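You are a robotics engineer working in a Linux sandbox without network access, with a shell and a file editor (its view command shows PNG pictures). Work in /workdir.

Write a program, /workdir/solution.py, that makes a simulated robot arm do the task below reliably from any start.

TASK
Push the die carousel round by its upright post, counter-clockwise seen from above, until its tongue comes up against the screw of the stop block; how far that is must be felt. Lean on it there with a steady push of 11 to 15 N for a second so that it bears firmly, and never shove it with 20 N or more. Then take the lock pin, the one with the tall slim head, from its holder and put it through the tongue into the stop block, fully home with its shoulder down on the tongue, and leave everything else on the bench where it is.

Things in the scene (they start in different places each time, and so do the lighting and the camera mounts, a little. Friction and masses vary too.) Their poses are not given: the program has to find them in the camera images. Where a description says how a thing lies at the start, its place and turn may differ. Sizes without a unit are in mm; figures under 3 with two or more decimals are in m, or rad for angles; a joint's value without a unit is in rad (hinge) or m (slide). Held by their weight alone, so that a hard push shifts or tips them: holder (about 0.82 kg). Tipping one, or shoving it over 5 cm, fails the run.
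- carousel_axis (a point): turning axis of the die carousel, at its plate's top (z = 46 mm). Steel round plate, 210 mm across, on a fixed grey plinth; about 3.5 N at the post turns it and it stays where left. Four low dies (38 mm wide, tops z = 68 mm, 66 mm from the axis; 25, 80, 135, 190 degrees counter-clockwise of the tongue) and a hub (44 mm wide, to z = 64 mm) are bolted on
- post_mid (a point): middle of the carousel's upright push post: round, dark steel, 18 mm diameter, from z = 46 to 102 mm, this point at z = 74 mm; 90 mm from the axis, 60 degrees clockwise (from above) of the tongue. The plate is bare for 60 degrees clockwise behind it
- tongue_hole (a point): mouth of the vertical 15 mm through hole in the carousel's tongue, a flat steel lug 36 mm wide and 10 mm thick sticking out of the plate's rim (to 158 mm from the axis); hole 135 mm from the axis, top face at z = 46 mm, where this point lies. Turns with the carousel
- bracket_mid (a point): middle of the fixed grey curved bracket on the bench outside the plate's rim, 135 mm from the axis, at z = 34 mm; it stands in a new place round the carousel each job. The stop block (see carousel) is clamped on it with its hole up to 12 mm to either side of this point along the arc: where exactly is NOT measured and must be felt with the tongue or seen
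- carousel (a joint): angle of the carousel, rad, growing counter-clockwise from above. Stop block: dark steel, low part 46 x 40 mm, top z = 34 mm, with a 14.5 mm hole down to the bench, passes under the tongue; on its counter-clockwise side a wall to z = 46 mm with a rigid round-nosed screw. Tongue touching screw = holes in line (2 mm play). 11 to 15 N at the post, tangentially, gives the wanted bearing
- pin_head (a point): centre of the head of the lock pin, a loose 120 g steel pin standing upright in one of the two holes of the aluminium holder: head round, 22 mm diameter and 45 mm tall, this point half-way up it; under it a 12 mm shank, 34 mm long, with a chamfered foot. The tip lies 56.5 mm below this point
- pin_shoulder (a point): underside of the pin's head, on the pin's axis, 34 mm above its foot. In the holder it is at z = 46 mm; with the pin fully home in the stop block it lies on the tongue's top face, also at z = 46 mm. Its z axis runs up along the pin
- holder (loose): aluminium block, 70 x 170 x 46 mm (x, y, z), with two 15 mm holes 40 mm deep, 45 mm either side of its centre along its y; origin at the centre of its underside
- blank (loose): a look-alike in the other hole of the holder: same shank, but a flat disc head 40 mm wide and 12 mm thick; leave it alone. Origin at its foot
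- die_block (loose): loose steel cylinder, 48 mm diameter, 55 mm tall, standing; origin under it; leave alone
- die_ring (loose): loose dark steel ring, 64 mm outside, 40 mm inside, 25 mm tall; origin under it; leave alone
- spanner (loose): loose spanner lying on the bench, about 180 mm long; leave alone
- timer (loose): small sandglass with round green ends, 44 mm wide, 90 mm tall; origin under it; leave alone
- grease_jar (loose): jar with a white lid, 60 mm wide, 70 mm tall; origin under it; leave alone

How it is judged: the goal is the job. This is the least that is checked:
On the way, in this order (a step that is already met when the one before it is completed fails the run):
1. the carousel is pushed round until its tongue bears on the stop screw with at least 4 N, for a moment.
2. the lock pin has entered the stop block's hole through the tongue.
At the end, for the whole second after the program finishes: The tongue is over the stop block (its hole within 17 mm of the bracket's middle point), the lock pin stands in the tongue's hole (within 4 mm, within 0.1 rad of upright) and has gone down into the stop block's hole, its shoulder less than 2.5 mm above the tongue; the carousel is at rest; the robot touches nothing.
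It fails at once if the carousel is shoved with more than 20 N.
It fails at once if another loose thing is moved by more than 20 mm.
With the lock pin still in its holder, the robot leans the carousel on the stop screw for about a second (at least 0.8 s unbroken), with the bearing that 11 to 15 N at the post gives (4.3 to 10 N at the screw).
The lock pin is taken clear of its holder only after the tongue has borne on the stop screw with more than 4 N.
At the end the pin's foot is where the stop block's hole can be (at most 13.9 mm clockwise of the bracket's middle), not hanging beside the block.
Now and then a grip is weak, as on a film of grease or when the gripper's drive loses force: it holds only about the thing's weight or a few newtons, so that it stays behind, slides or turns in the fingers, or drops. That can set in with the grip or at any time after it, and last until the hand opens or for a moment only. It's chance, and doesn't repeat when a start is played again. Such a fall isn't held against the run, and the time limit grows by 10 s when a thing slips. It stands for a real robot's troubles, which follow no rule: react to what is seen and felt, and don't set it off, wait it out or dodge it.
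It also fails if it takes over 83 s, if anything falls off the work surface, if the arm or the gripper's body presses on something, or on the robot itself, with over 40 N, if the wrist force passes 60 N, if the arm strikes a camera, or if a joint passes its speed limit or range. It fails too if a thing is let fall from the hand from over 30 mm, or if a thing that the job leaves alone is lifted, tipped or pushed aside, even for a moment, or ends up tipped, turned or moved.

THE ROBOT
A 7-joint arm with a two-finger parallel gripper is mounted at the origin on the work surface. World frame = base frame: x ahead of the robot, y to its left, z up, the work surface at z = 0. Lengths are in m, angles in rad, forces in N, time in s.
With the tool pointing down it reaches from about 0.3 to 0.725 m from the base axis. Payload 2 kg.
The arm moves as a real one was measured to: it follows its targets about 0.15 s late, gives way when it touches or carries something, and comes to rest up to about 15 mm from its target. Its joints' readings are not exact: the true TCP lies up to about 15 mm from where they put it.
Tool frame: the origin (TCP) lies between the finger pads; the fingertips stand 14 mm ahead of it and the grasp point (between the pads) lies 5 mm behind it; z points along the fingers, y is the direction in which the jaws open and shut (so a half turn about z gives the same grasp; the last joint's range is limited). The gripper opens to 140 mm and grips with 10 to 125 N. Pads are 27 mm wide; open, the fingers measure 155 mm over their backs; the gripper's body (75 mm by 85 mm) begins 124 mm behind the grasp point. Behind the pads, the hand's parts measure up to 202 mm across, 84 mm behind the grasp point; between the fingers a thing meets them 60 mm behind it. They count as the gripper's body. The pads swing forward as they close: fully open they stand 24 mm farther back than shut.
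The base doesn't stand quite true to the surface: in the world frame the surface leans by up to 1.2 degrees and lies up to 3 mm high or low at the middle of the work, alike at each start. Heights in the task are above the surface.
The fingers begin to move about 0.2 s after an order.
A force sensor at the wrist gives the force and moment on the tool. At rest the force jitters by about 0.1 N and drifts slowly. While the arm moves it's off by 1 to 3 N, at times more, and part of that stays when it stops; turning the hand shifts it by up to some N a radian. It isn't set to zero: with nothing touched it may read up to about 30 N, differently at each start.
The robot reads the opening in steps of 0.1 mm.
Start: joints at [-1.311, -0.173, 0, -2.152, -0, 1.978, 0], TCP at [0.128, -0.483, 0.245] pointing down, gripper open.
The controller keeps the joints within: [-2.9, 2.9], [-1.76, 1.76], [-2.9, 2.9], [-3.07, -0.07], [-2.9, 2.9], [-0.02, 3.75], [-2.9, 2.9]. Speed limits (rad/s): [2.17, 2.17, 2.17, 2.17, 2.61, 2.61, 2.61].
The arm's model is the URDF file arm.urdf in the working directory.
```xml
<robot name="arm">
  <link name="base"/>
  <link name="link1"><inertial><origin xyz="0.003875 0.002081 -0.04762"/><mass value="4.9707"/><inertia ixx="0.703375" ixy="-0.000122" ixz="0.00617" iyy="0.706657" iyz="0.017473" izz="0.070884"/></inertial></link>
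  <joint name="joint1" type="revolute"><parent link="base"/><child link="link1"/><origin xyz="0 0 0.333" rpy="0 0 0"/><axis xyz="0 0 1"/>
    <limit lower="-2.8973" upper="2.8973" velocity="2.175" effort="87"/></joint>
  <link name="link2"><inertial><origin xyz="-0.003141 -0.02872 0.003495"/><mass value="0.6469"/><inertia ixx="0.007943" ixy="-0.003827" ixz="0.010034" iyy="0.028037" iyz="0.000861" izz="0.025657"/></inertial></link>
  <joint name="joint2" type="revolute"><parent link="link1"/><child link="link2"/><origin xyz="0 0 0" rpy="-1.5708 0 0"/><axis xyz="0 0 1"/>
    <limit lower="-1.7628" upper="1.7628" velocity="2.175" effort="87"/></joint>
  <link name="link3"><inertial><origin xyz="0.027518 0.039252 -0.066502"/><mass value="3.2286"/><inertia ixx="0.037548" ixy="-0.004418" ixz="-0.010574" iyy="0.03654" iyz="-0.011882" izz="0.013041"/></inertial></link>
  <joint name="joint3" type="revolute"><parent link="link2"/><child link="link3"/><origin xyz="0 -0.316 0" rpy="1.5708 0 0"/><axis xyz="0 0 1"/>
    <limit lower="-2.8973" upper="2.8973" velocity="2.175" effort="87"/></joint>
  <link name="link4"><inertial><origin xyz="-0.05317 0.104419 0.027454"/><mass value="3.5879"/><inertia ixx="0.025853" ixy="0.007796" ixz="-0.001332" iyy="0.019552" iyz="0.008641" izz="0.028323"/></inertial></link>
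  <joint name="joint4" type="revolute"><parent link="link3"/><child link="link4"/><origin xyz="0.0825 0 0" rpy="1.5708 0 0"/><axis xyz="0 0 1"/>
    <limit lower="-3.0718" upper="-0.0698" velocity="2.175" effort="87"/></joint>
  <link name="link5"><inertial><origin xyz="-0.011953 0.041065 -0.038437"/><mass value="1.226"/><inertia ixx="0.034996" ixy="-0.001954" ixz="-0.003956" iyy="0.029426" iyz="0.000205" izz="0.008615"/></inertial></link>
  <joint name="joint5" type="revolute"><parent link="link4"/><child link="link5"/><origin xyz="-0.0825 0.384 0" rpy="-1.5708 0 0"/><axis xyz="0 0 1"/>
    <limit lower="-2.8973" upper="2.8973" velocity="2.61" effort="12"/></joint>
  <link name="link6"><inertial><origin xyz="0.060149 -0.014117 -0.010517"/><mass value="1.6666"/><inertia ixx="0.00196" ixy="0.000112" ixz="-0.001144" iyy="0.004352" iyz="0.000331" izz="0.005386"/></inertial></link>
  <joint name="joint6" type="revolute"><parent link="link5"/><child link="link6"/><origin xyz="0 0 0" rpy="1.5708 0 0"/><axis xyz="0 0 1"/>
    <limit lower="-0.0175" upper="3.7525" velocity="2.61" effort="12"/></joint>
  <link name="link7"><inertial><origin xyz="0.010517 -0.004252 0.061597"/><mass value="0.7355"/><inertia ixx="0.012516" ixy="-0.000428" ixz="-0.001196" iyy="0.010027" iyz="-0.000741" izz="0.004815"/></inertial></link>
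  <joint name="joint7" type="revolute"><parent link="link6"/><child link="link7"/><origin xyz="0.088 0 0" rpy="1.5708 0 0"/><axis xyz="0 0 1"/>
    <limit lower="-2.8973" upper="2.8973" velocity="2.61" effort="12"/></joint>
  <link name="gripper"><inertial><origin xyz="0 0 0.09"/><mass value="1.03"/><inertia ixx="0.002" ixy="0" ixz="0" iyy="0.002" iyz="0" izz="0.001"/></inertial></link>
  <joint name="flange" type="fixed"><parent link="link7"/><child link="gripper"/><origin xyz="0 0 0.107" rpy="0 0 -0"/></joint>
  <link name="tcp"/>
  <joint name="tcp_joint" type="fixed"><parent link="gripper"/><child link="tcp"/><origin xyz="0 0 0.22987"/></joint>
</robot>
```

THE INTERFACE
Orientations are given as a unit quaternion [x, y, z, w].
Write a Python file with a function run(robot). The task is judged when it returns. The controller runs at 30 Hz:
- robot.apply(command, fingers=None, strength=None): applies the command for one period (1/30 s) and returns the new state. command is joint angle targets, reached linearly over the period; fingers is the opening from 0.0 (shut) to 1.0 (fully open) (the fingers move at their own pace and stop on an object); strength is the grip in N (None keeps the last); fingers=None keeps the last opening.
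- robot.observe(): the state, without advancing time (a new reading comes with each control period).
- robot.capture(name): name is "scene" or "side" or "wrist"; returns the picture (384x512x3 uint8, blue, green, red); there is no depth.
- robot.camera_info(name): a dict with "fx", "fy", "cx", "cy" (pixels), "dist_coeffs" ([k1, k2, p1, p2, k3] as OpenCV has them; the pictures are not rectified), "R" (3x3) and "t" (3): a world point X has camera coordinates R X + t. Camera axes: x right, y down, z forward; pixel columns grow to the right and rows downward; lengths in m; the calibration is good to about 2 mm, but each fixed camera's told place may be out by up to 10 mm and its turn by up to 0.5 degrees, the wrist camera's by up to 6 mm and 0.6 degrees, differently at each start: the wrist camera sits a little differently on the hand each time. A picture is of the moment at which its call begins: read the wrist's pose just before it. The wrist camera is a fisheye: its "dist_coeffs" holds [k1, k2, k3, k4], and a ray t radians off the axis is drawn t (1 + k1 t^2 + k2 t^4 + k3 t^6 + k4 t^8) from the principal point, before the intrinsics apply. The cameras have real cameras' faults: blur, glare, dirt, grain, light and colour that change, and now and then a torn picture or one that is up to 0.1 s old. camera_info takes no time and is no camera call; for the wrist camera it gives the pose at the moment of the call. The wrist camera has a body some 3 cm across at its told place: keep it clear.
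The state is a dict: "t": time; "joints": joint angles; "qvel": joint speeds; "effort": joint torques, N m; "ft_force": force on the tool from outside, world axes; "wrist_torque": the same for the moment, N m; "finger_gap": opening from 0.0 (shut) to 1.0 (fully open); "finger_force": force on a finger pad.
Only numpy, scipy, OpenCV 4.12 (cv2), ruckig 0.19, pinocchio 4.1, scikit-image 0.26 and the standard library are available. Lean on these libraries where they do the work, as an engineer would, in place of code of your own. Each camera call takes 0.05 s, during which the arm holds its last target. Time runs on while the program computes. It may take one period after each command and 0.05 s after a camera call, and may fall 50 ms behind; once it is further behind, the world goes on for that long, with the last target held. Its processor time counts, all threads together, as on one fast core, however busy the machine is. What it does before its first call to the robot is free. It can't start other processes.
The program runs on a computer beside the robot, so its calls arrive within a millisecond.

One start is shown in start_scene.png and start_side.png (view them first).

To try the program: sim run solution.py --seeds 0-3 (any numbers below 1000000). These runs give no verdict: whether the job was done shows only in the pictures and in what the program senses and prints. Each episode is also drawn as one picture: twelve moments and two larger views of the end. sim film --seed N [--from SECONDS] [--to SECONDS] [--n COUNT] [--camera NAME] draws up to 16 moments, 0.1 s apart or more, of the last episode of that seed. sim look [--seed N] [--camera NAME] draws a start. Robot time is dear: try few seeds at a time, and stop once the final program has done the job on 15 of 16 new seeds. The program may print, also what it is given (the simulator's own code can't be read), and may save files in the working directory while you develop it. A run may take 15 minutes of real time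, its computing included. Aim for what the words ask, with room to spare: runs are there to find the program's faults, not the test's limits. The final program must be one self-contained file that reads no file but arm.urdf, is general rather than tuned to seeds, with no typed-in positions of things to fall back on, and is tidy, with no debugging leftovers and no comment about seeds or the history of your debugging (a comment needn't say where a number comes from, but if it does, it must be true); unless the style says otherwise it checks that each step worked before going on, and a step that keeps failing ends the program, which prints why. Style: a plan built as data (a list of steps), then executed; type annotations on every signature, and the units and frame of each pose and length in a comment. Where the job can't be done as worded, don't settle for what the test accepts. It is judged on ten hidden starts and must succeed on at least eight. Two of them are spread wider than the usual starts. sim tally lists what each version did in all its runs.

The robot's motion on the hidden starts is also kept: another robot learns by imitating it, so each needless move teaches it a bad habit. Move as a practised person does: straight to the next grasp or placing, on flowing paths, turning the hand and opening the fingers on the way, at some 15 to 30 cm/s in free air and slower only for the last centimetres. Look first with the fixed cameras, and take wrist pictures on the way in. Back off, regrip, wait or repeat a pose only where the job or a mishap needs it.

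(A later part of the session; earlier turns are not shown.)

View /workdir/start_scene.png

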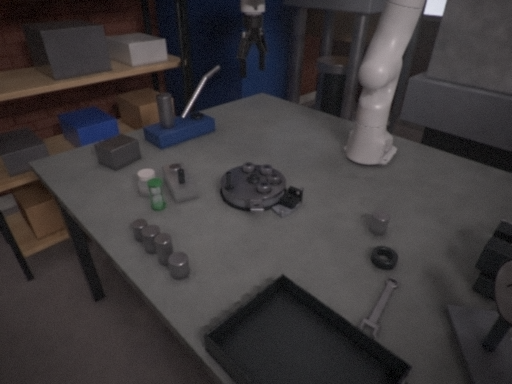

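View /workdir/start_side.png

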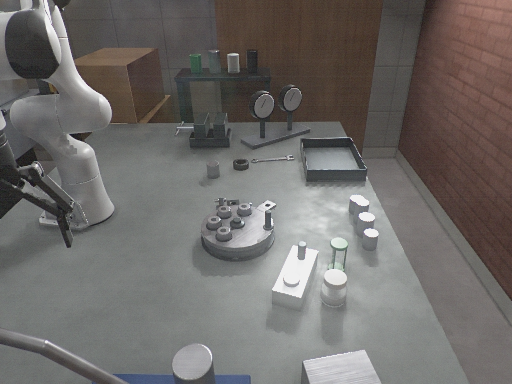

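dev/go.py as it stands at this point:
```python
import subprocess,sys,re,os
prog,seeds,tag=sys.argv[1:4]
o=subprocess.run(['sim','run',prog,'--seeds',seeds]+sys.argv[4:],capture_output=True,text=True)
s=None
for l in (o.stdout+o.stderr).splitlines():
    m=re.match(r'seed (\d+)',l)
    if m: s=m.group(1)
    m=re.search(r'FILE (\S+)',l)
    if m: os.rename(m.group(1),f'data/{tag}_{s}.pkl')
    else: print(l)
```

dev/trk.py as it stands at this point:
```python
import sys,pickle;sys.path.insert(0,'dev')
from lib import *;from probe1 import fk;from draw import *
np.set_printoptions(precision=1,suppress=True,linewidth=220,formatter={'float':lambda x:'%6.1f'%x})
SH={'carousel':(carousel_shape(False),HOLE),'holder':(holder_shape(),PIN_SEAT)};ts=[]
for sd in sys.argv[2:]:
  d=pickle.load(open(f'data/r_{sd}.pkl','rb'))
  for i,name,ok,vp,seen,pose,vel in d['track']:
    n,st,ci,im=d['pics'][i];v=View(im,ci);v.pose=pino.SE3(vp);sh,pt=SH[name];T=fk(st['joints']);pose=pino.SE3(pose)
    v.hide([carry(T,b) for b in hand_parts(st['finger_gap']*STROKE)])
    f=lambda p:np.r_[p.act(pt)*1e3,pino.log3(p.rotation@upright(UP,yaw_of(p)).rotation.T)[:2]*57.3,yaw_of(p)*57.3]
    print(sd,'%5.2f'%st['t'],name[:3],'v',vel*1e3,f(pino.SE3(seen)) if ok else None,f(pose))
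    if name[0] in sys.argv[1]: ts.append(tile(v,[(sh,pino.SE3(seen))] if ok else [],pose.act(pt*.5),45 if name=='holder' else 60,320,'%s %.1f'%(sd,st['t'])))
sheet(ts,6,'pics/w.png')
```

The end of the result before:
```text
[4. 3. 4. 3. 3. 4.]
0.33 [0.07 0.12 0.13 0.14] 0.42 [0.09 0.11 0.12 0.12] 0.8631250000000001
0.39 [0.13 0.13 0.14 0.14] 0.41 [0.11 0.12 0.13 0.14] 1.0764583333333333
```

```bash
cd /workdir && python3 dev/go.py dev/devsol.py 207-208 r; python3 dev/trk.py h 207 | grep hol
```

```text
seed 207: ran (20.78 s, 1.15 s of it while the program computed)
  peaks (forces smoothed over 0.04 s; joint_speed as a share of its limit): {'wrist_N': 13.26, 'joint_speed': 0.39}
  printed:
    0.00 mount [-4.024  3.595 -0.988] 0.974
    0.30 survey [ 0.563 -0.102  0.046] 0.209 0.391
    0.30 survey [ 0.428 -0.471  0.046] 2.514 0.320
    4.17 stop [66.946 66.901 66.907 67.08  67.179]
    6.77 felt 67.063 -0.183 3.908 -0.173
    9.03 lean 13.247 [-5.919 11.935 -0.01 ] [-0.03   9.759  0.314]
    9.0 s: leaned on the stop with 13.2 N.
    12.47 grip 19.435 58.929 [-0.514 -0.483  1.147] [ 0.021 -0.016 -1.   ] 0.412
    16.13 over 0.412 0.000 -4.500 0.000 6
    18.03 lowered [ 0.957 -0.522 33.502] [-0.738  0.494  4.179] 59.859
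    18.0 s: the pin came to bear 34 mm down.
    19.22 stands 0.660 0.653
    19.2 s: the carousel is on its stop and the lock pin is home.
seed 208: ran (20.15 s, 1.18 s of it while the program computed)
  peaks (forces smoothed over 0.04 s; joint_speed as a share of its limit): {'wrist_N': 13.31, 'joint_speed': 0.39}
  printed:
    0.00 mount [-0.774 -2.823 -3.418] 0.974
    0.30 survey [0.551 0.045 0.046] 0.628 0.331
    0.30 survey [ 0.44  -0.201  0.046] 0.070 0.452
    4.61 stop [78.843 95.999 95.879 95.973 96.076]
    7.51 felt 95.251 1.134 4.035 0.162
    9.78 lean 13.449 [-12.641   4.607   0.997] [-9.086  4.431 -2.193]
    9.8 s: leaned on the stop with 13.4 N.
    12.51 grip 19.435 58.865 [-0.476 -0.715  1.048] [ 0.     0.001 -1.   ] 1.290
    15.14 over 1.290 0.000 -3.000 0.000 5
    17.41 lowered [-1.565 -2.754 36.833] [-0.135  0.116  4.685] 59.193
    17.4 s: the pin came to bear 37 mm down.
    18.59 stands 0.583 0.472
    18.6 s: the carousel is on its stop and the lock pin is home.
seed 207 drawn, picture: /workdir/pics/film_135_207.png
seed 208 drawn, picture: /workdir/pics/film_135_208.png
2 run
207 10.70 hol v [-149.4 -219.0    3.3] [ 412.8 -513.6   56.4   -1.3    0.6  140.6] [ 413.3 -517.9   46.4   -0.9    0.4  140.7]
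207 10.95 hol v [ -79.1 -271.9   10.8] [ 412.1 -513.8   54.9   -1.4    0.8  141.3] [ 412.9 -516.7   46.7   -1.0    0.5  141.0]
207 11.20 hol v [-138.8 -214.3  -19.4] [ 410.8 -514.2   55.0   -1.6    0.8  140.5] [ 412.4 -514.8   47.1   -1.2    0.6  140.8]
207 11.45 hol v [-116.4  -72.4  -18.9] [ 408.6 -513.5   55.3   -1.2    0.2  139.8] [ 411.8 -512.6   47.3   -1.3    0.6  140.7]
207 11.70 hol v [  20.2   16.4 -129.2] [ 411.0 -514.6   48.1   -1.4    0.8  139.3] [ 411.3 -514.4   47.2   -1.3    0.6  140.6]
207 11.95 hol v [ -11.1  -20.7 -110.0] [ 412.5 -514.4   47.5   -1.4    0.6  141.1] [ 412.2 -514.5   47.4   -1.4    0.6  140.6]
```

```bash
cd /workdir && cat dev/devsol.py - > dev/wrongsol.py <<'E'
_ft=Job.find_holder
def _f(job,views):
    _ft(job,views)
    if 'w' not in G:
        G['w']=1;job.holder.restart(nudged(job.holder.pose,np.r_[-.05,.17,0,0,0,1.]),.015,.005)
Job.find_holder=_f
E
python3 dev/go.py dev/wrongsol.py 207 w | grep -v drawn; md5sum solution.py; sim run solution.py --seeds 300-305
```

```text
seed 207: ran (22.37 s, 1.53 s of it while the program computed)
  peaks (forces smoothed over 0.04 s; joint_speed as a share of its limit): {'wrist_N': 13.18, 'joint_speed': 0.4}
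  printed:
    0.00 mount [-4.024  3.595 -0.988] 0.974
    0.30 survey [ 0.563 -0.102  0.046] 0.209 0.391
    0.30 survey [ 0.428 -0.471  0.046] 2.514 0.320
    4.19 stop [66.899 66.978 66.918 67.109 67.157]
    6.79 felt 67.165 -0.294 3.846 -0.235
    9.06 lean 13.381 [-6.043 12.03  -0.24 ] [ 0.013 10.01   1.235]
    9.1 s: leaned on the stop with 13.4 N.
    11.2 s: could not take the pin: the wrist camera does not show it.
    12.04 survey [ 0.443 -0.48   0.046] 2.444 0.342
    14.34 grip 19.205 59.212 [ 0.156 -0.759  0.994] [ 0.015 -0.007 -1.   ] 0.413
    17.98 over 0.413 0.000 -3.000 0.000 6
    19.64 lowered [ 1.063 -0.454 30.194] [-1.662  0.371  5.983] 59.779
    19.6 s: the pin came to bear 30 mm down.
    20.79 stands 0.671 0.637
    20.8 s: the carousel is on its stop and the lock pin is home.
1 run
af7c7e987a8e5a5d2261acff49dd2a16  solution.py
seed 300: ran (18.33 s, 1.13 s of it while the program computed)
  peaks (forces smoothed over 0.04 s; joint_speed as a share of its limit): {'wrist_N': 13.31, 'joint_speed': 0.38}
  printed:
    9.0 s: leaned on the stop with 13.3 N.
    15.9 s: the pin came to bear 35 mm down.
    17.0 s: the carousel is on its stop and the lock pin is home.
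seed 301: ran (18.82 s, 1.14 s of it while the program computed)
  peaks (forces smoothed over 0.04 s; joint_speed as a share of its limit): {'wrist_N': 13.21, 'joint_speed': 0.38}
  printed:
    9.1 s: leaned on the stop with 13.3 N.
    16.3 s: the pin came to bear 36 mm down.
    17.5 s: the carousel is on its stop and the lock pin is home.
seed 302: ran (20.31 s, 1.16 s of it while the program computed)
  peaks (forces smoothed over 0.04 s; joint_speed as a share of its limit): {'wrist_N': 13.75, 'joint_speed': 0.38}
  printed:
    9.6 s: leaned on the stop with 13.9 N.
    17.9 s: the pin came to bear 37 mm down.
    19.0 s: the carousel is on its stop and the lock pin is home.
seed 303: ran (19.95 s, 1.13 s of it while the program computed)
  peaks (forces smoothed over 0.04 s; joint_speed as a share of its limit): {'wrist_N': 13.58, 'joint_speed': 0.39}
  printed:
    9.3 s: leaned on the stop with 13.6 N.
    17.5 s: the pin came to bear 34 mm down.
    18.6 s: the carousel is on its stop and the lock pin is home.
seed 304: ran (21.29 s, 0.94 s of it while the program computed)
  peaks (forces smoothed over 0.04 s; joint_speed as a share of its limit): {'wrist_N': 13.24, 'joint_speed': 0.4}
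  printed:
    9.3 s: leaned on the stop with 13.2 N.
    18.8 s: the pin came to bear 36 mm down.
    20.0 s: the carousel is on its stop and the lock pin is home.
seed 305: ran (20.62 s, 0.91 s of it while the program computed)
  peaks (forces smoothed over 0.04 s; joint_speed as a share of its limit): {'wrist_N': 13.46, 'joint_speed': 0.38}
  printed:
    9.2 s: leaned on the stop with 13.7 N.
    18.1 s: the pin came to bear 37 mm down.
    19.3 s: the carousel is on its stop and the lock pin is home.
seed 300 drawn, picture: /workdir/pics/film_142_300.png
seed 301 drawn, picture: /workdir/pics/film_142_301.png
seed 302 drawn, picture: /workdir/pics/film_142_302.png
seed 303 drawn, picture: /workdir/pics/film_142_303.png
seed 304 drawn, picture: /workdir/pics/film_142_304.png
seed 305 drawn, picture: /workdir/pics/film_142_305.png
6 run
```

```bash
cd /workdir && sim run solution.py --seeds 306-310
```

```text
seed 306: ran (19.01 s, 1.02 s of it while the program computed)
  peaks (forces smoothed over 0.04 s; joint_speed as a share of its limit): {'wrist_N': 13.44, 'joint_speed': 0.38}
  printed:
    9.1 s: leaned on the stop with 13.3 N.
    16.6 s: the pin came to bear 28 mm down.
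    17.7 s: the carousel is on its stop and the lock pin is home.
seed 307: ran (19.24 s, 1.06 s of it while the program computed)
  peaks (forces smoothed over 0.04 s; joint_speed as a share of its limit): {'wrist_N': 12.99, 'joint_speed': 0.38}
  printed:
    9.4 s: leaned on the stop with 12.8 N.
    16.8 s: the pin came to bear 36 mm down.
    17.9 s: the carousel is on its stop and the lock pin is home.
seed 308: ran (20.99 s, 1.04 s of it while the program computed)
  peaks (forces smoothed over 0.04 s; joint_speed as a share of its limit): {'wrist_N': 12.94, 'joint_speed': 0.38}
  printed:
    9.5 s: leaned on the stop with 13.2 N.
    18.5 s: the pin came to bear 36 mm down.
    19.7 s: the carousel is on its stop and the lock pin is home.
seed 309: ran (20.72 s, 1.07 s of it while the program computed)
  peaks (forces smoothed over 0.04 s; joint_speed as a share of its limit): {'wrist_N': 13.3, 'joint_speed': 0.39}
  printed:
    9.3 s: leaned on the stop with 13.7 N.
    18.3 s: the pin came to bear 37 mm down.
    19.4 s: the carousel is on its stop and the lock pin is home.
seed 310: ran (21.52 s, 1.04 s of it while the program computed)
  peaks (forces smoothed over 0.04 s; joint_speed as a share of its limit): {'wrist_N': 13.71, 'joint_speed': 0.41}
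  printed:
    9.7 s: leaned on the stop with 13.6 N.
    19.0 s: the pin came to bear 38 mm down.
    20.2 s: the carousel is on its stop and the lock pin is home.
seed 306 drawn, picture: /workdir/pics/film_147_306.png
seed 307 drawn, picture: /workdir/pics/film_147_307.png
seed 308 drawn, picture: /workdir/pics/film_147_308.png
seed 309 drawn, picture: /workdir/pics/film_147_309.png
seed 310 drawn, picture: /workdir/pics/film_147_310.png
5 run
```

```bash
cd /workdir && sim run solution.py --seeds 311-315; python3 - <<'E'
import cv2,glob,numpy as np
ts=[]
for s in range(300,316):
    im=cv2.imread(glob.glob(f'pics/film_*_{s}.png')[0])[810:1090,780:1080]
    t=cv2.resize(im,None,fx=1.6,fy=1.6,interpolation=cv2.INTER_CUBIC);cv2.putText(t,str(s),(4,20),0,.7,(0,0,255),2);ts.append(t)
cv2.imwrite('pics/ends.png',np.vstack([np.hstack(ts[i:i+4]) for i in range(0,16,4)]))
E
```

View /workdir/pics/ends.png

```text
seed 311: ran (20.22 s, 1.17 s of it while the program computed)
  peaks (forces smoothed over 0.04 s; joint_speed as a share of its limit): {'wrist_N': 13.43, 'joint_speed': 0.39}
  printed:
    9.3 s: leaned on the stop with 13.5 N.
    17.8 s: the pin came to bear 37 mm down.
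    18.9 s: the carousel is on its stop and the lock pin is home.
seed 312: ran (19.75 s, 1.12 s of it while the program computed)
  peaks (forces smoothed over 0.04 s; joint_speed as a share of its limit): {'wrist_N': 12.9, 'joint_speed': 0.41}
  printed:
    9.3 s: leaned on the stop with 12.9 N.
    17.2 s: the pin came to bear 35 mm down.
    18.4 s: the carousel is on its stop and the lock pin is home.
seed 313: ran (18.65 s, 1.1 s of it while the program computed)
  peaks (forces smoothed over 0.04 s; joint_speed as a share of its limit): {'wrist_N': 13.61, 'joint_speed': 0.38}
  printed:
    8.8 s: leaned on the stop with 13.5 N.
    16.2 s: the pin came to bear 37 mm down.
    17.4 s: the carousel is on its stop and the lock pin is home.
seed 314: ran (19.24 s, 1.06 s of it while the program computed)
  peaks (forces smoothed over 0.04 s; joint_speed as a share of its limit): {'wrist_N': 13.09, 'joint_speed': 0.39}
  printed:
    9.2 s: leaned on the stop with 13.0 N.
    16.8 s: the pin came to bear 34 mm down.
    17.9 s: the carousel is on its stop and the lock pin is home.
seed 315: ran (21.17 s, 0.96 s of it while the program computed)
  peaks (forces smoothed over 0.04 s; joint_speed as a share of its limit): {'wrist_N': 13.28, 'joint_speed': 0.39}
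  printed:
    9.9 s: leaned on the stop with 13.4 N.
    18.7 s: the pin came to bear 36 mm down.
    19.9 s: the carousel is on its stop and the lock pin is home.
seed 311 drawn, picture: /workdir/pics/film_152_311.png
seed 312 drawn, picture: /workdir/pics/film_152_312.png
seed 313 drawn, picture: /workdir/pics/film_152_313.png
seed 314 drawn, picture: /workdir/pics/film_152_314.png
seed 315 drawn, picture: /workdir/pics/film_152_315.png
5 run
```

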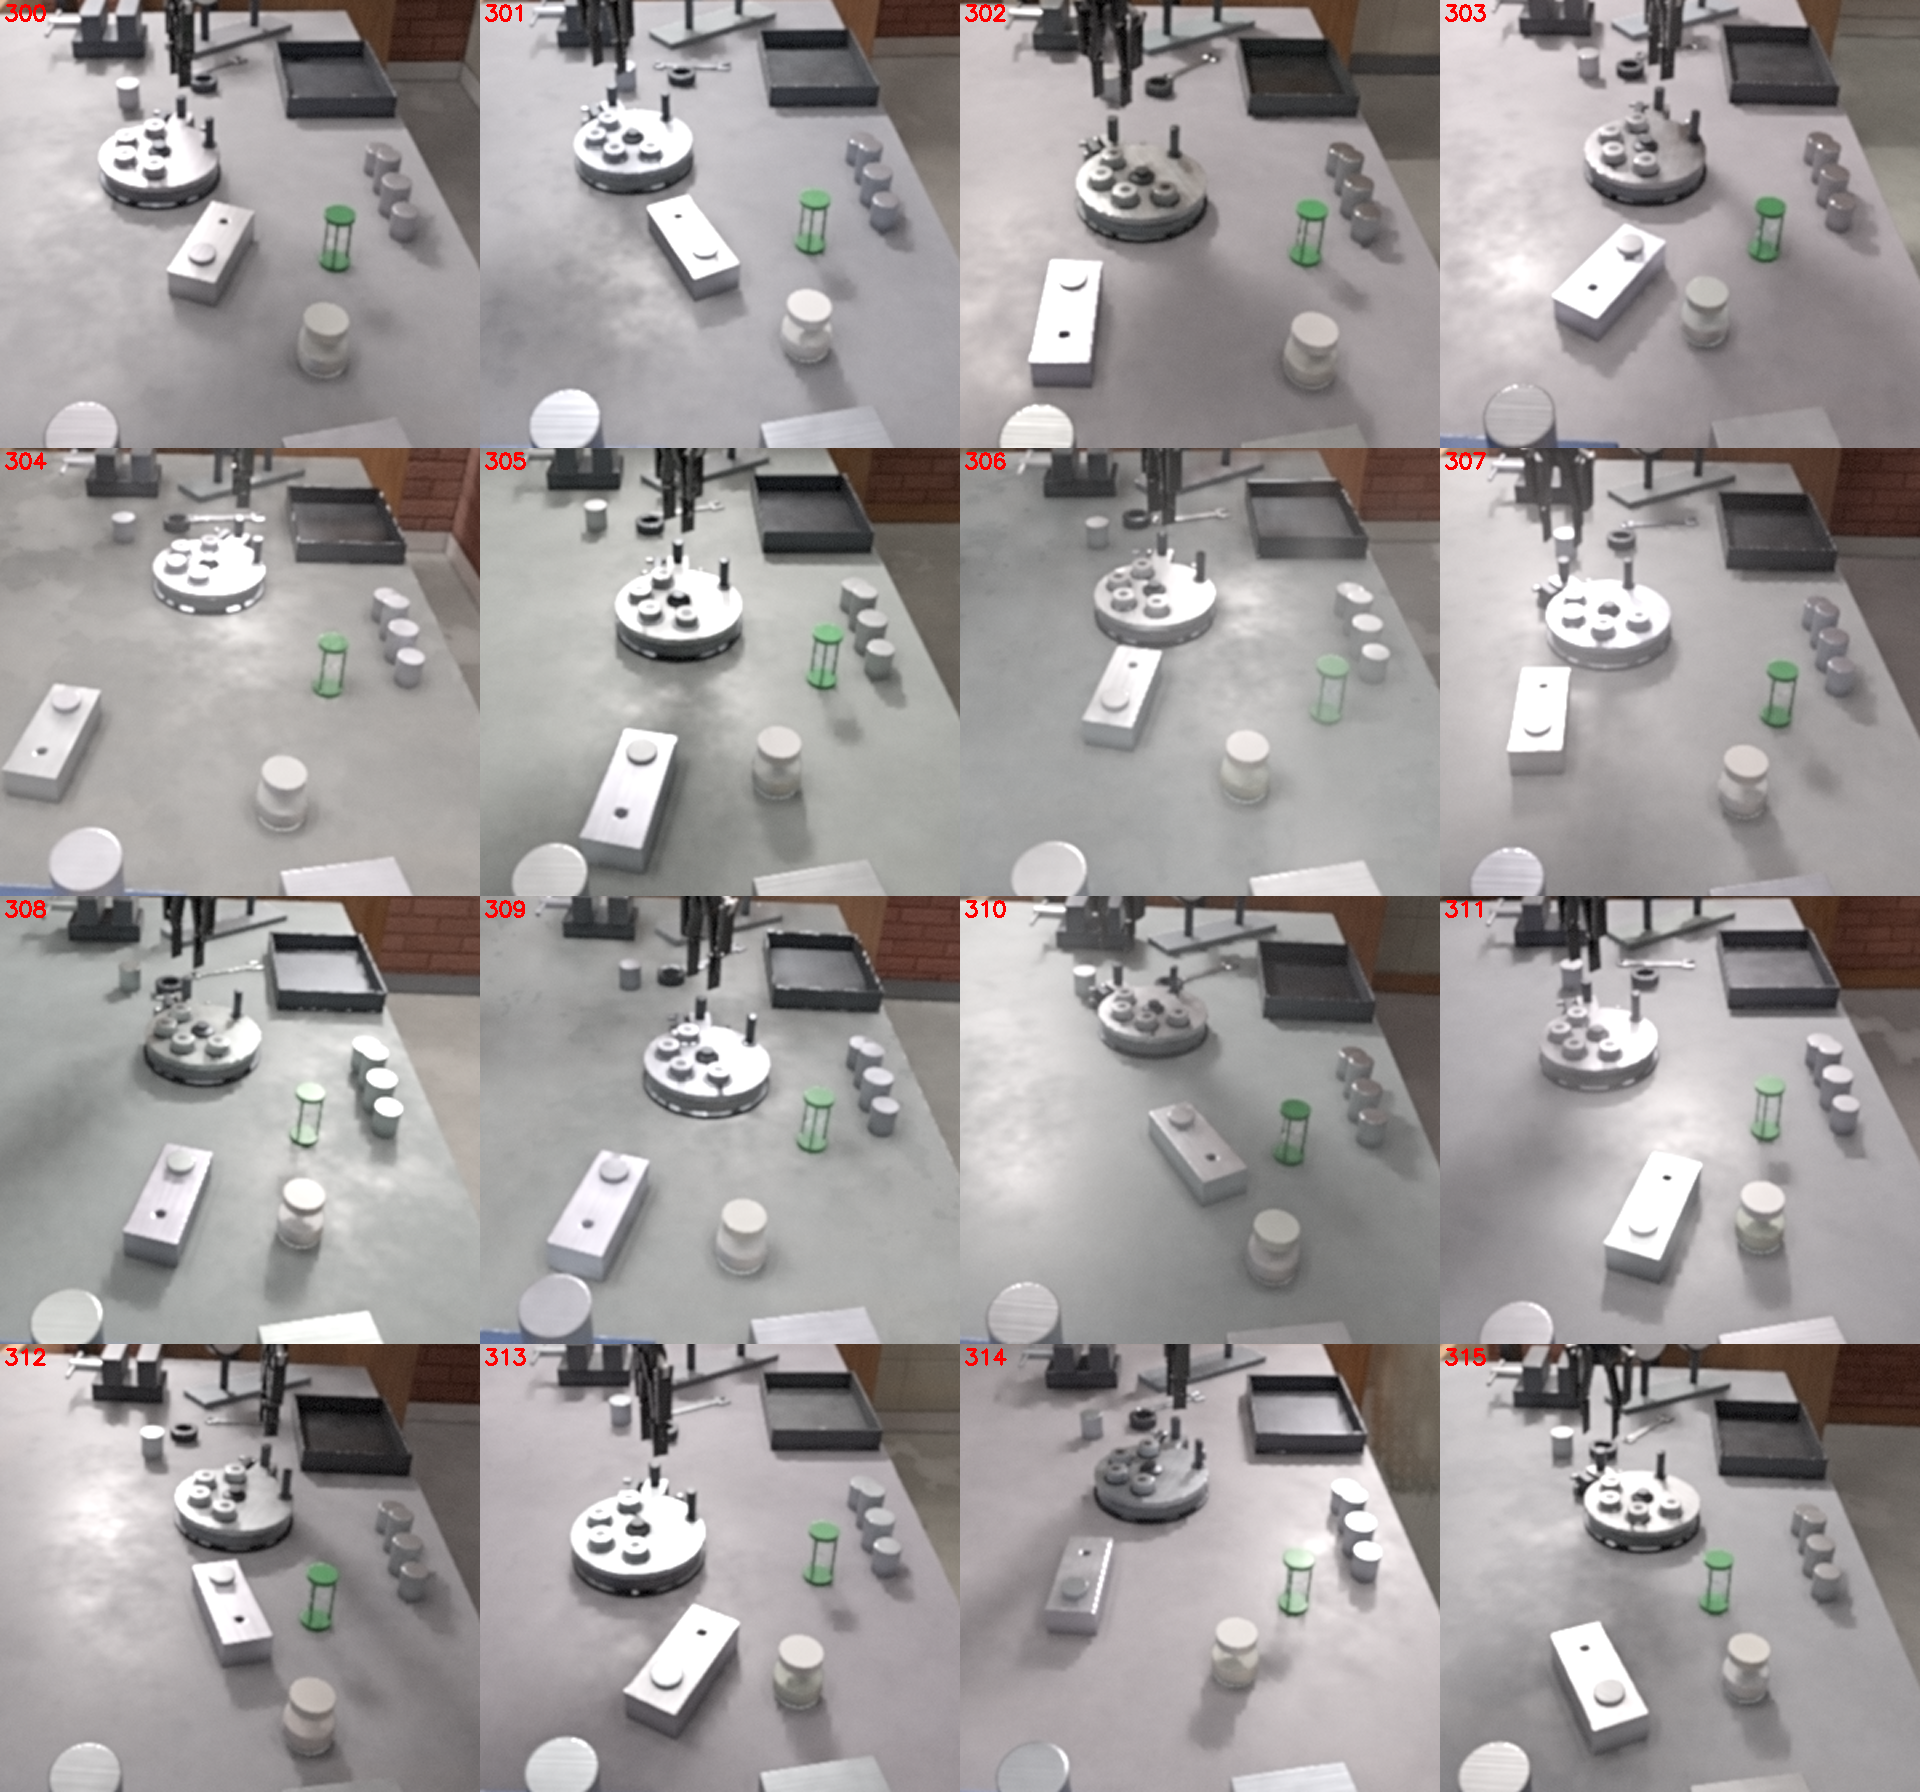

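```bash
cd /workdir && python3 - <<'E'
import cv2,glob,numpy as np
ts=[]
for s,(x,y) in {305:(198,105),306:(202,98),309:(221,112),300:(181,108)}.items():
    x,y=int(780+x/1.6),int(810+y/1.6)
    im=cv2.imread(glob.glob(f'pics/film_*_{s}.png')[0])[y-18:y+32,x-20:x+32]
    t=cv2.normalize(cv2.resize(im,None,fx=8,fy=8,interpolation=cv2.INTER_CUBIC),None,0,255,cv2.NORM_MINMAX);cv2.putText(t,str(s),(4,20),0,.7,(0,0,255),2);ts.append(t)
cv2.imwrite('pics/z.png',np.hstack(ts))
import ast
T=ast.parse(open('solution.py').read())
print([f.name for f in ast.walk(T) if isinstance(f,ast.FunctionDef) and (f.returns is None or any(a.annotation is None and a.arg!='self' for a in f.args.args))])
E
md5sum solution.py; grep -niE "dbg|seed|debug|open\(" solution.py; sim tally | tail -30
```

View /workdir/pics/z.png

```text
[]
af7c7e987a8e5a5d2261acff49dd2a16  solution.py
versions 1-10: 45 runs
version 11, dev/injsol.py: 4 runs, on seeds 18-21; peak wrist force 14 N, highest fall 97 mm, largest shift of a thing to be left alone 4 mm
version 12, dev/injsol.py: 7 runs, on seeds 22-28; peak wrist force 14 N, highest fall 24 mm, largest shift of a thing to be left alone 0 mm
version 13, dev/probe0.py: 48 runs, on seeds 100-147; peak wrist force 0 N, highest fall 0 mm, largest shift of a thing to be left alone 0 mm
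version 14, dev/devsol.py: 8 runs, on seeds 124-131; peak wrist force 18 N, highest fall 0 mm, largest shift of a thing to be left alone 0 mm
version 15, dev/injsol.py: 3 runs, on seeds 30-31,124; peak wrist force 13 N, highest fall 0 mm, largest shift of a thing to be left alone 0 mm
version 16, dev/injsol.py: 4 runs, on seeds 40-43; peak wrist force 61 N, highest fall 548 mm, largest shift of a thing to be left alone 0 mm
version 17, dev/injsol.py: 2 runs, on seeds 42-43; peak wrist force 14 N, highest fall 86 mm, largest shift of a thing to be left alone 0 mm
version 18, solution.py: 10 runs, on seeds 200-209; peak wrist force 14 N, highest fall 0 mm, largest shift of a thing to be left alone 0 mm
version 19, dev/devsol.py: 2 runs, on seeds 207-208; peak wrist force 58 N, highest fall 0 mm, largest shift of a thing to be left alone 0 mm
version 20, dev/devsol.py: 2 runs, on seeds 207-208; peak wrist force 13 N, highest fall 0 mm, largest shift of a thing to be left alone 0 mm
version 21, dev/wrongsol.py: 1 runs, on seeds 207; peak wrist force 13 N, highest fall 0 mm, largest shift of a thing to be left alone 0 mm
version 22, solution.py as it stands: 16 runs, on seeds 300-315; peak wrist force 14 N, highest fall 0 mm, largest shift of a thing to be left alone 0 mm
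```

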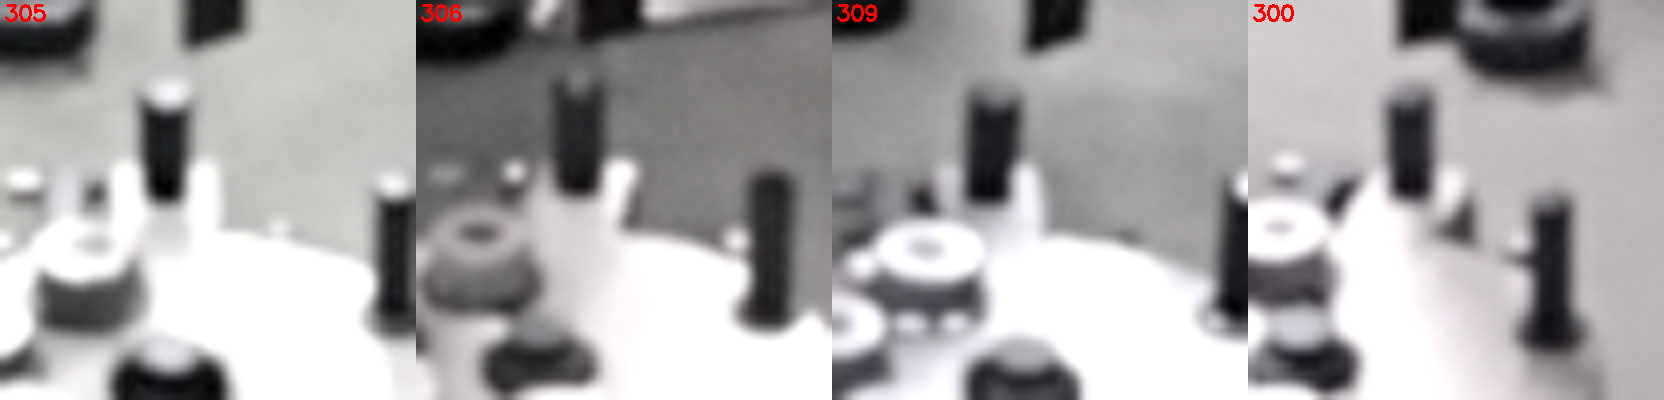

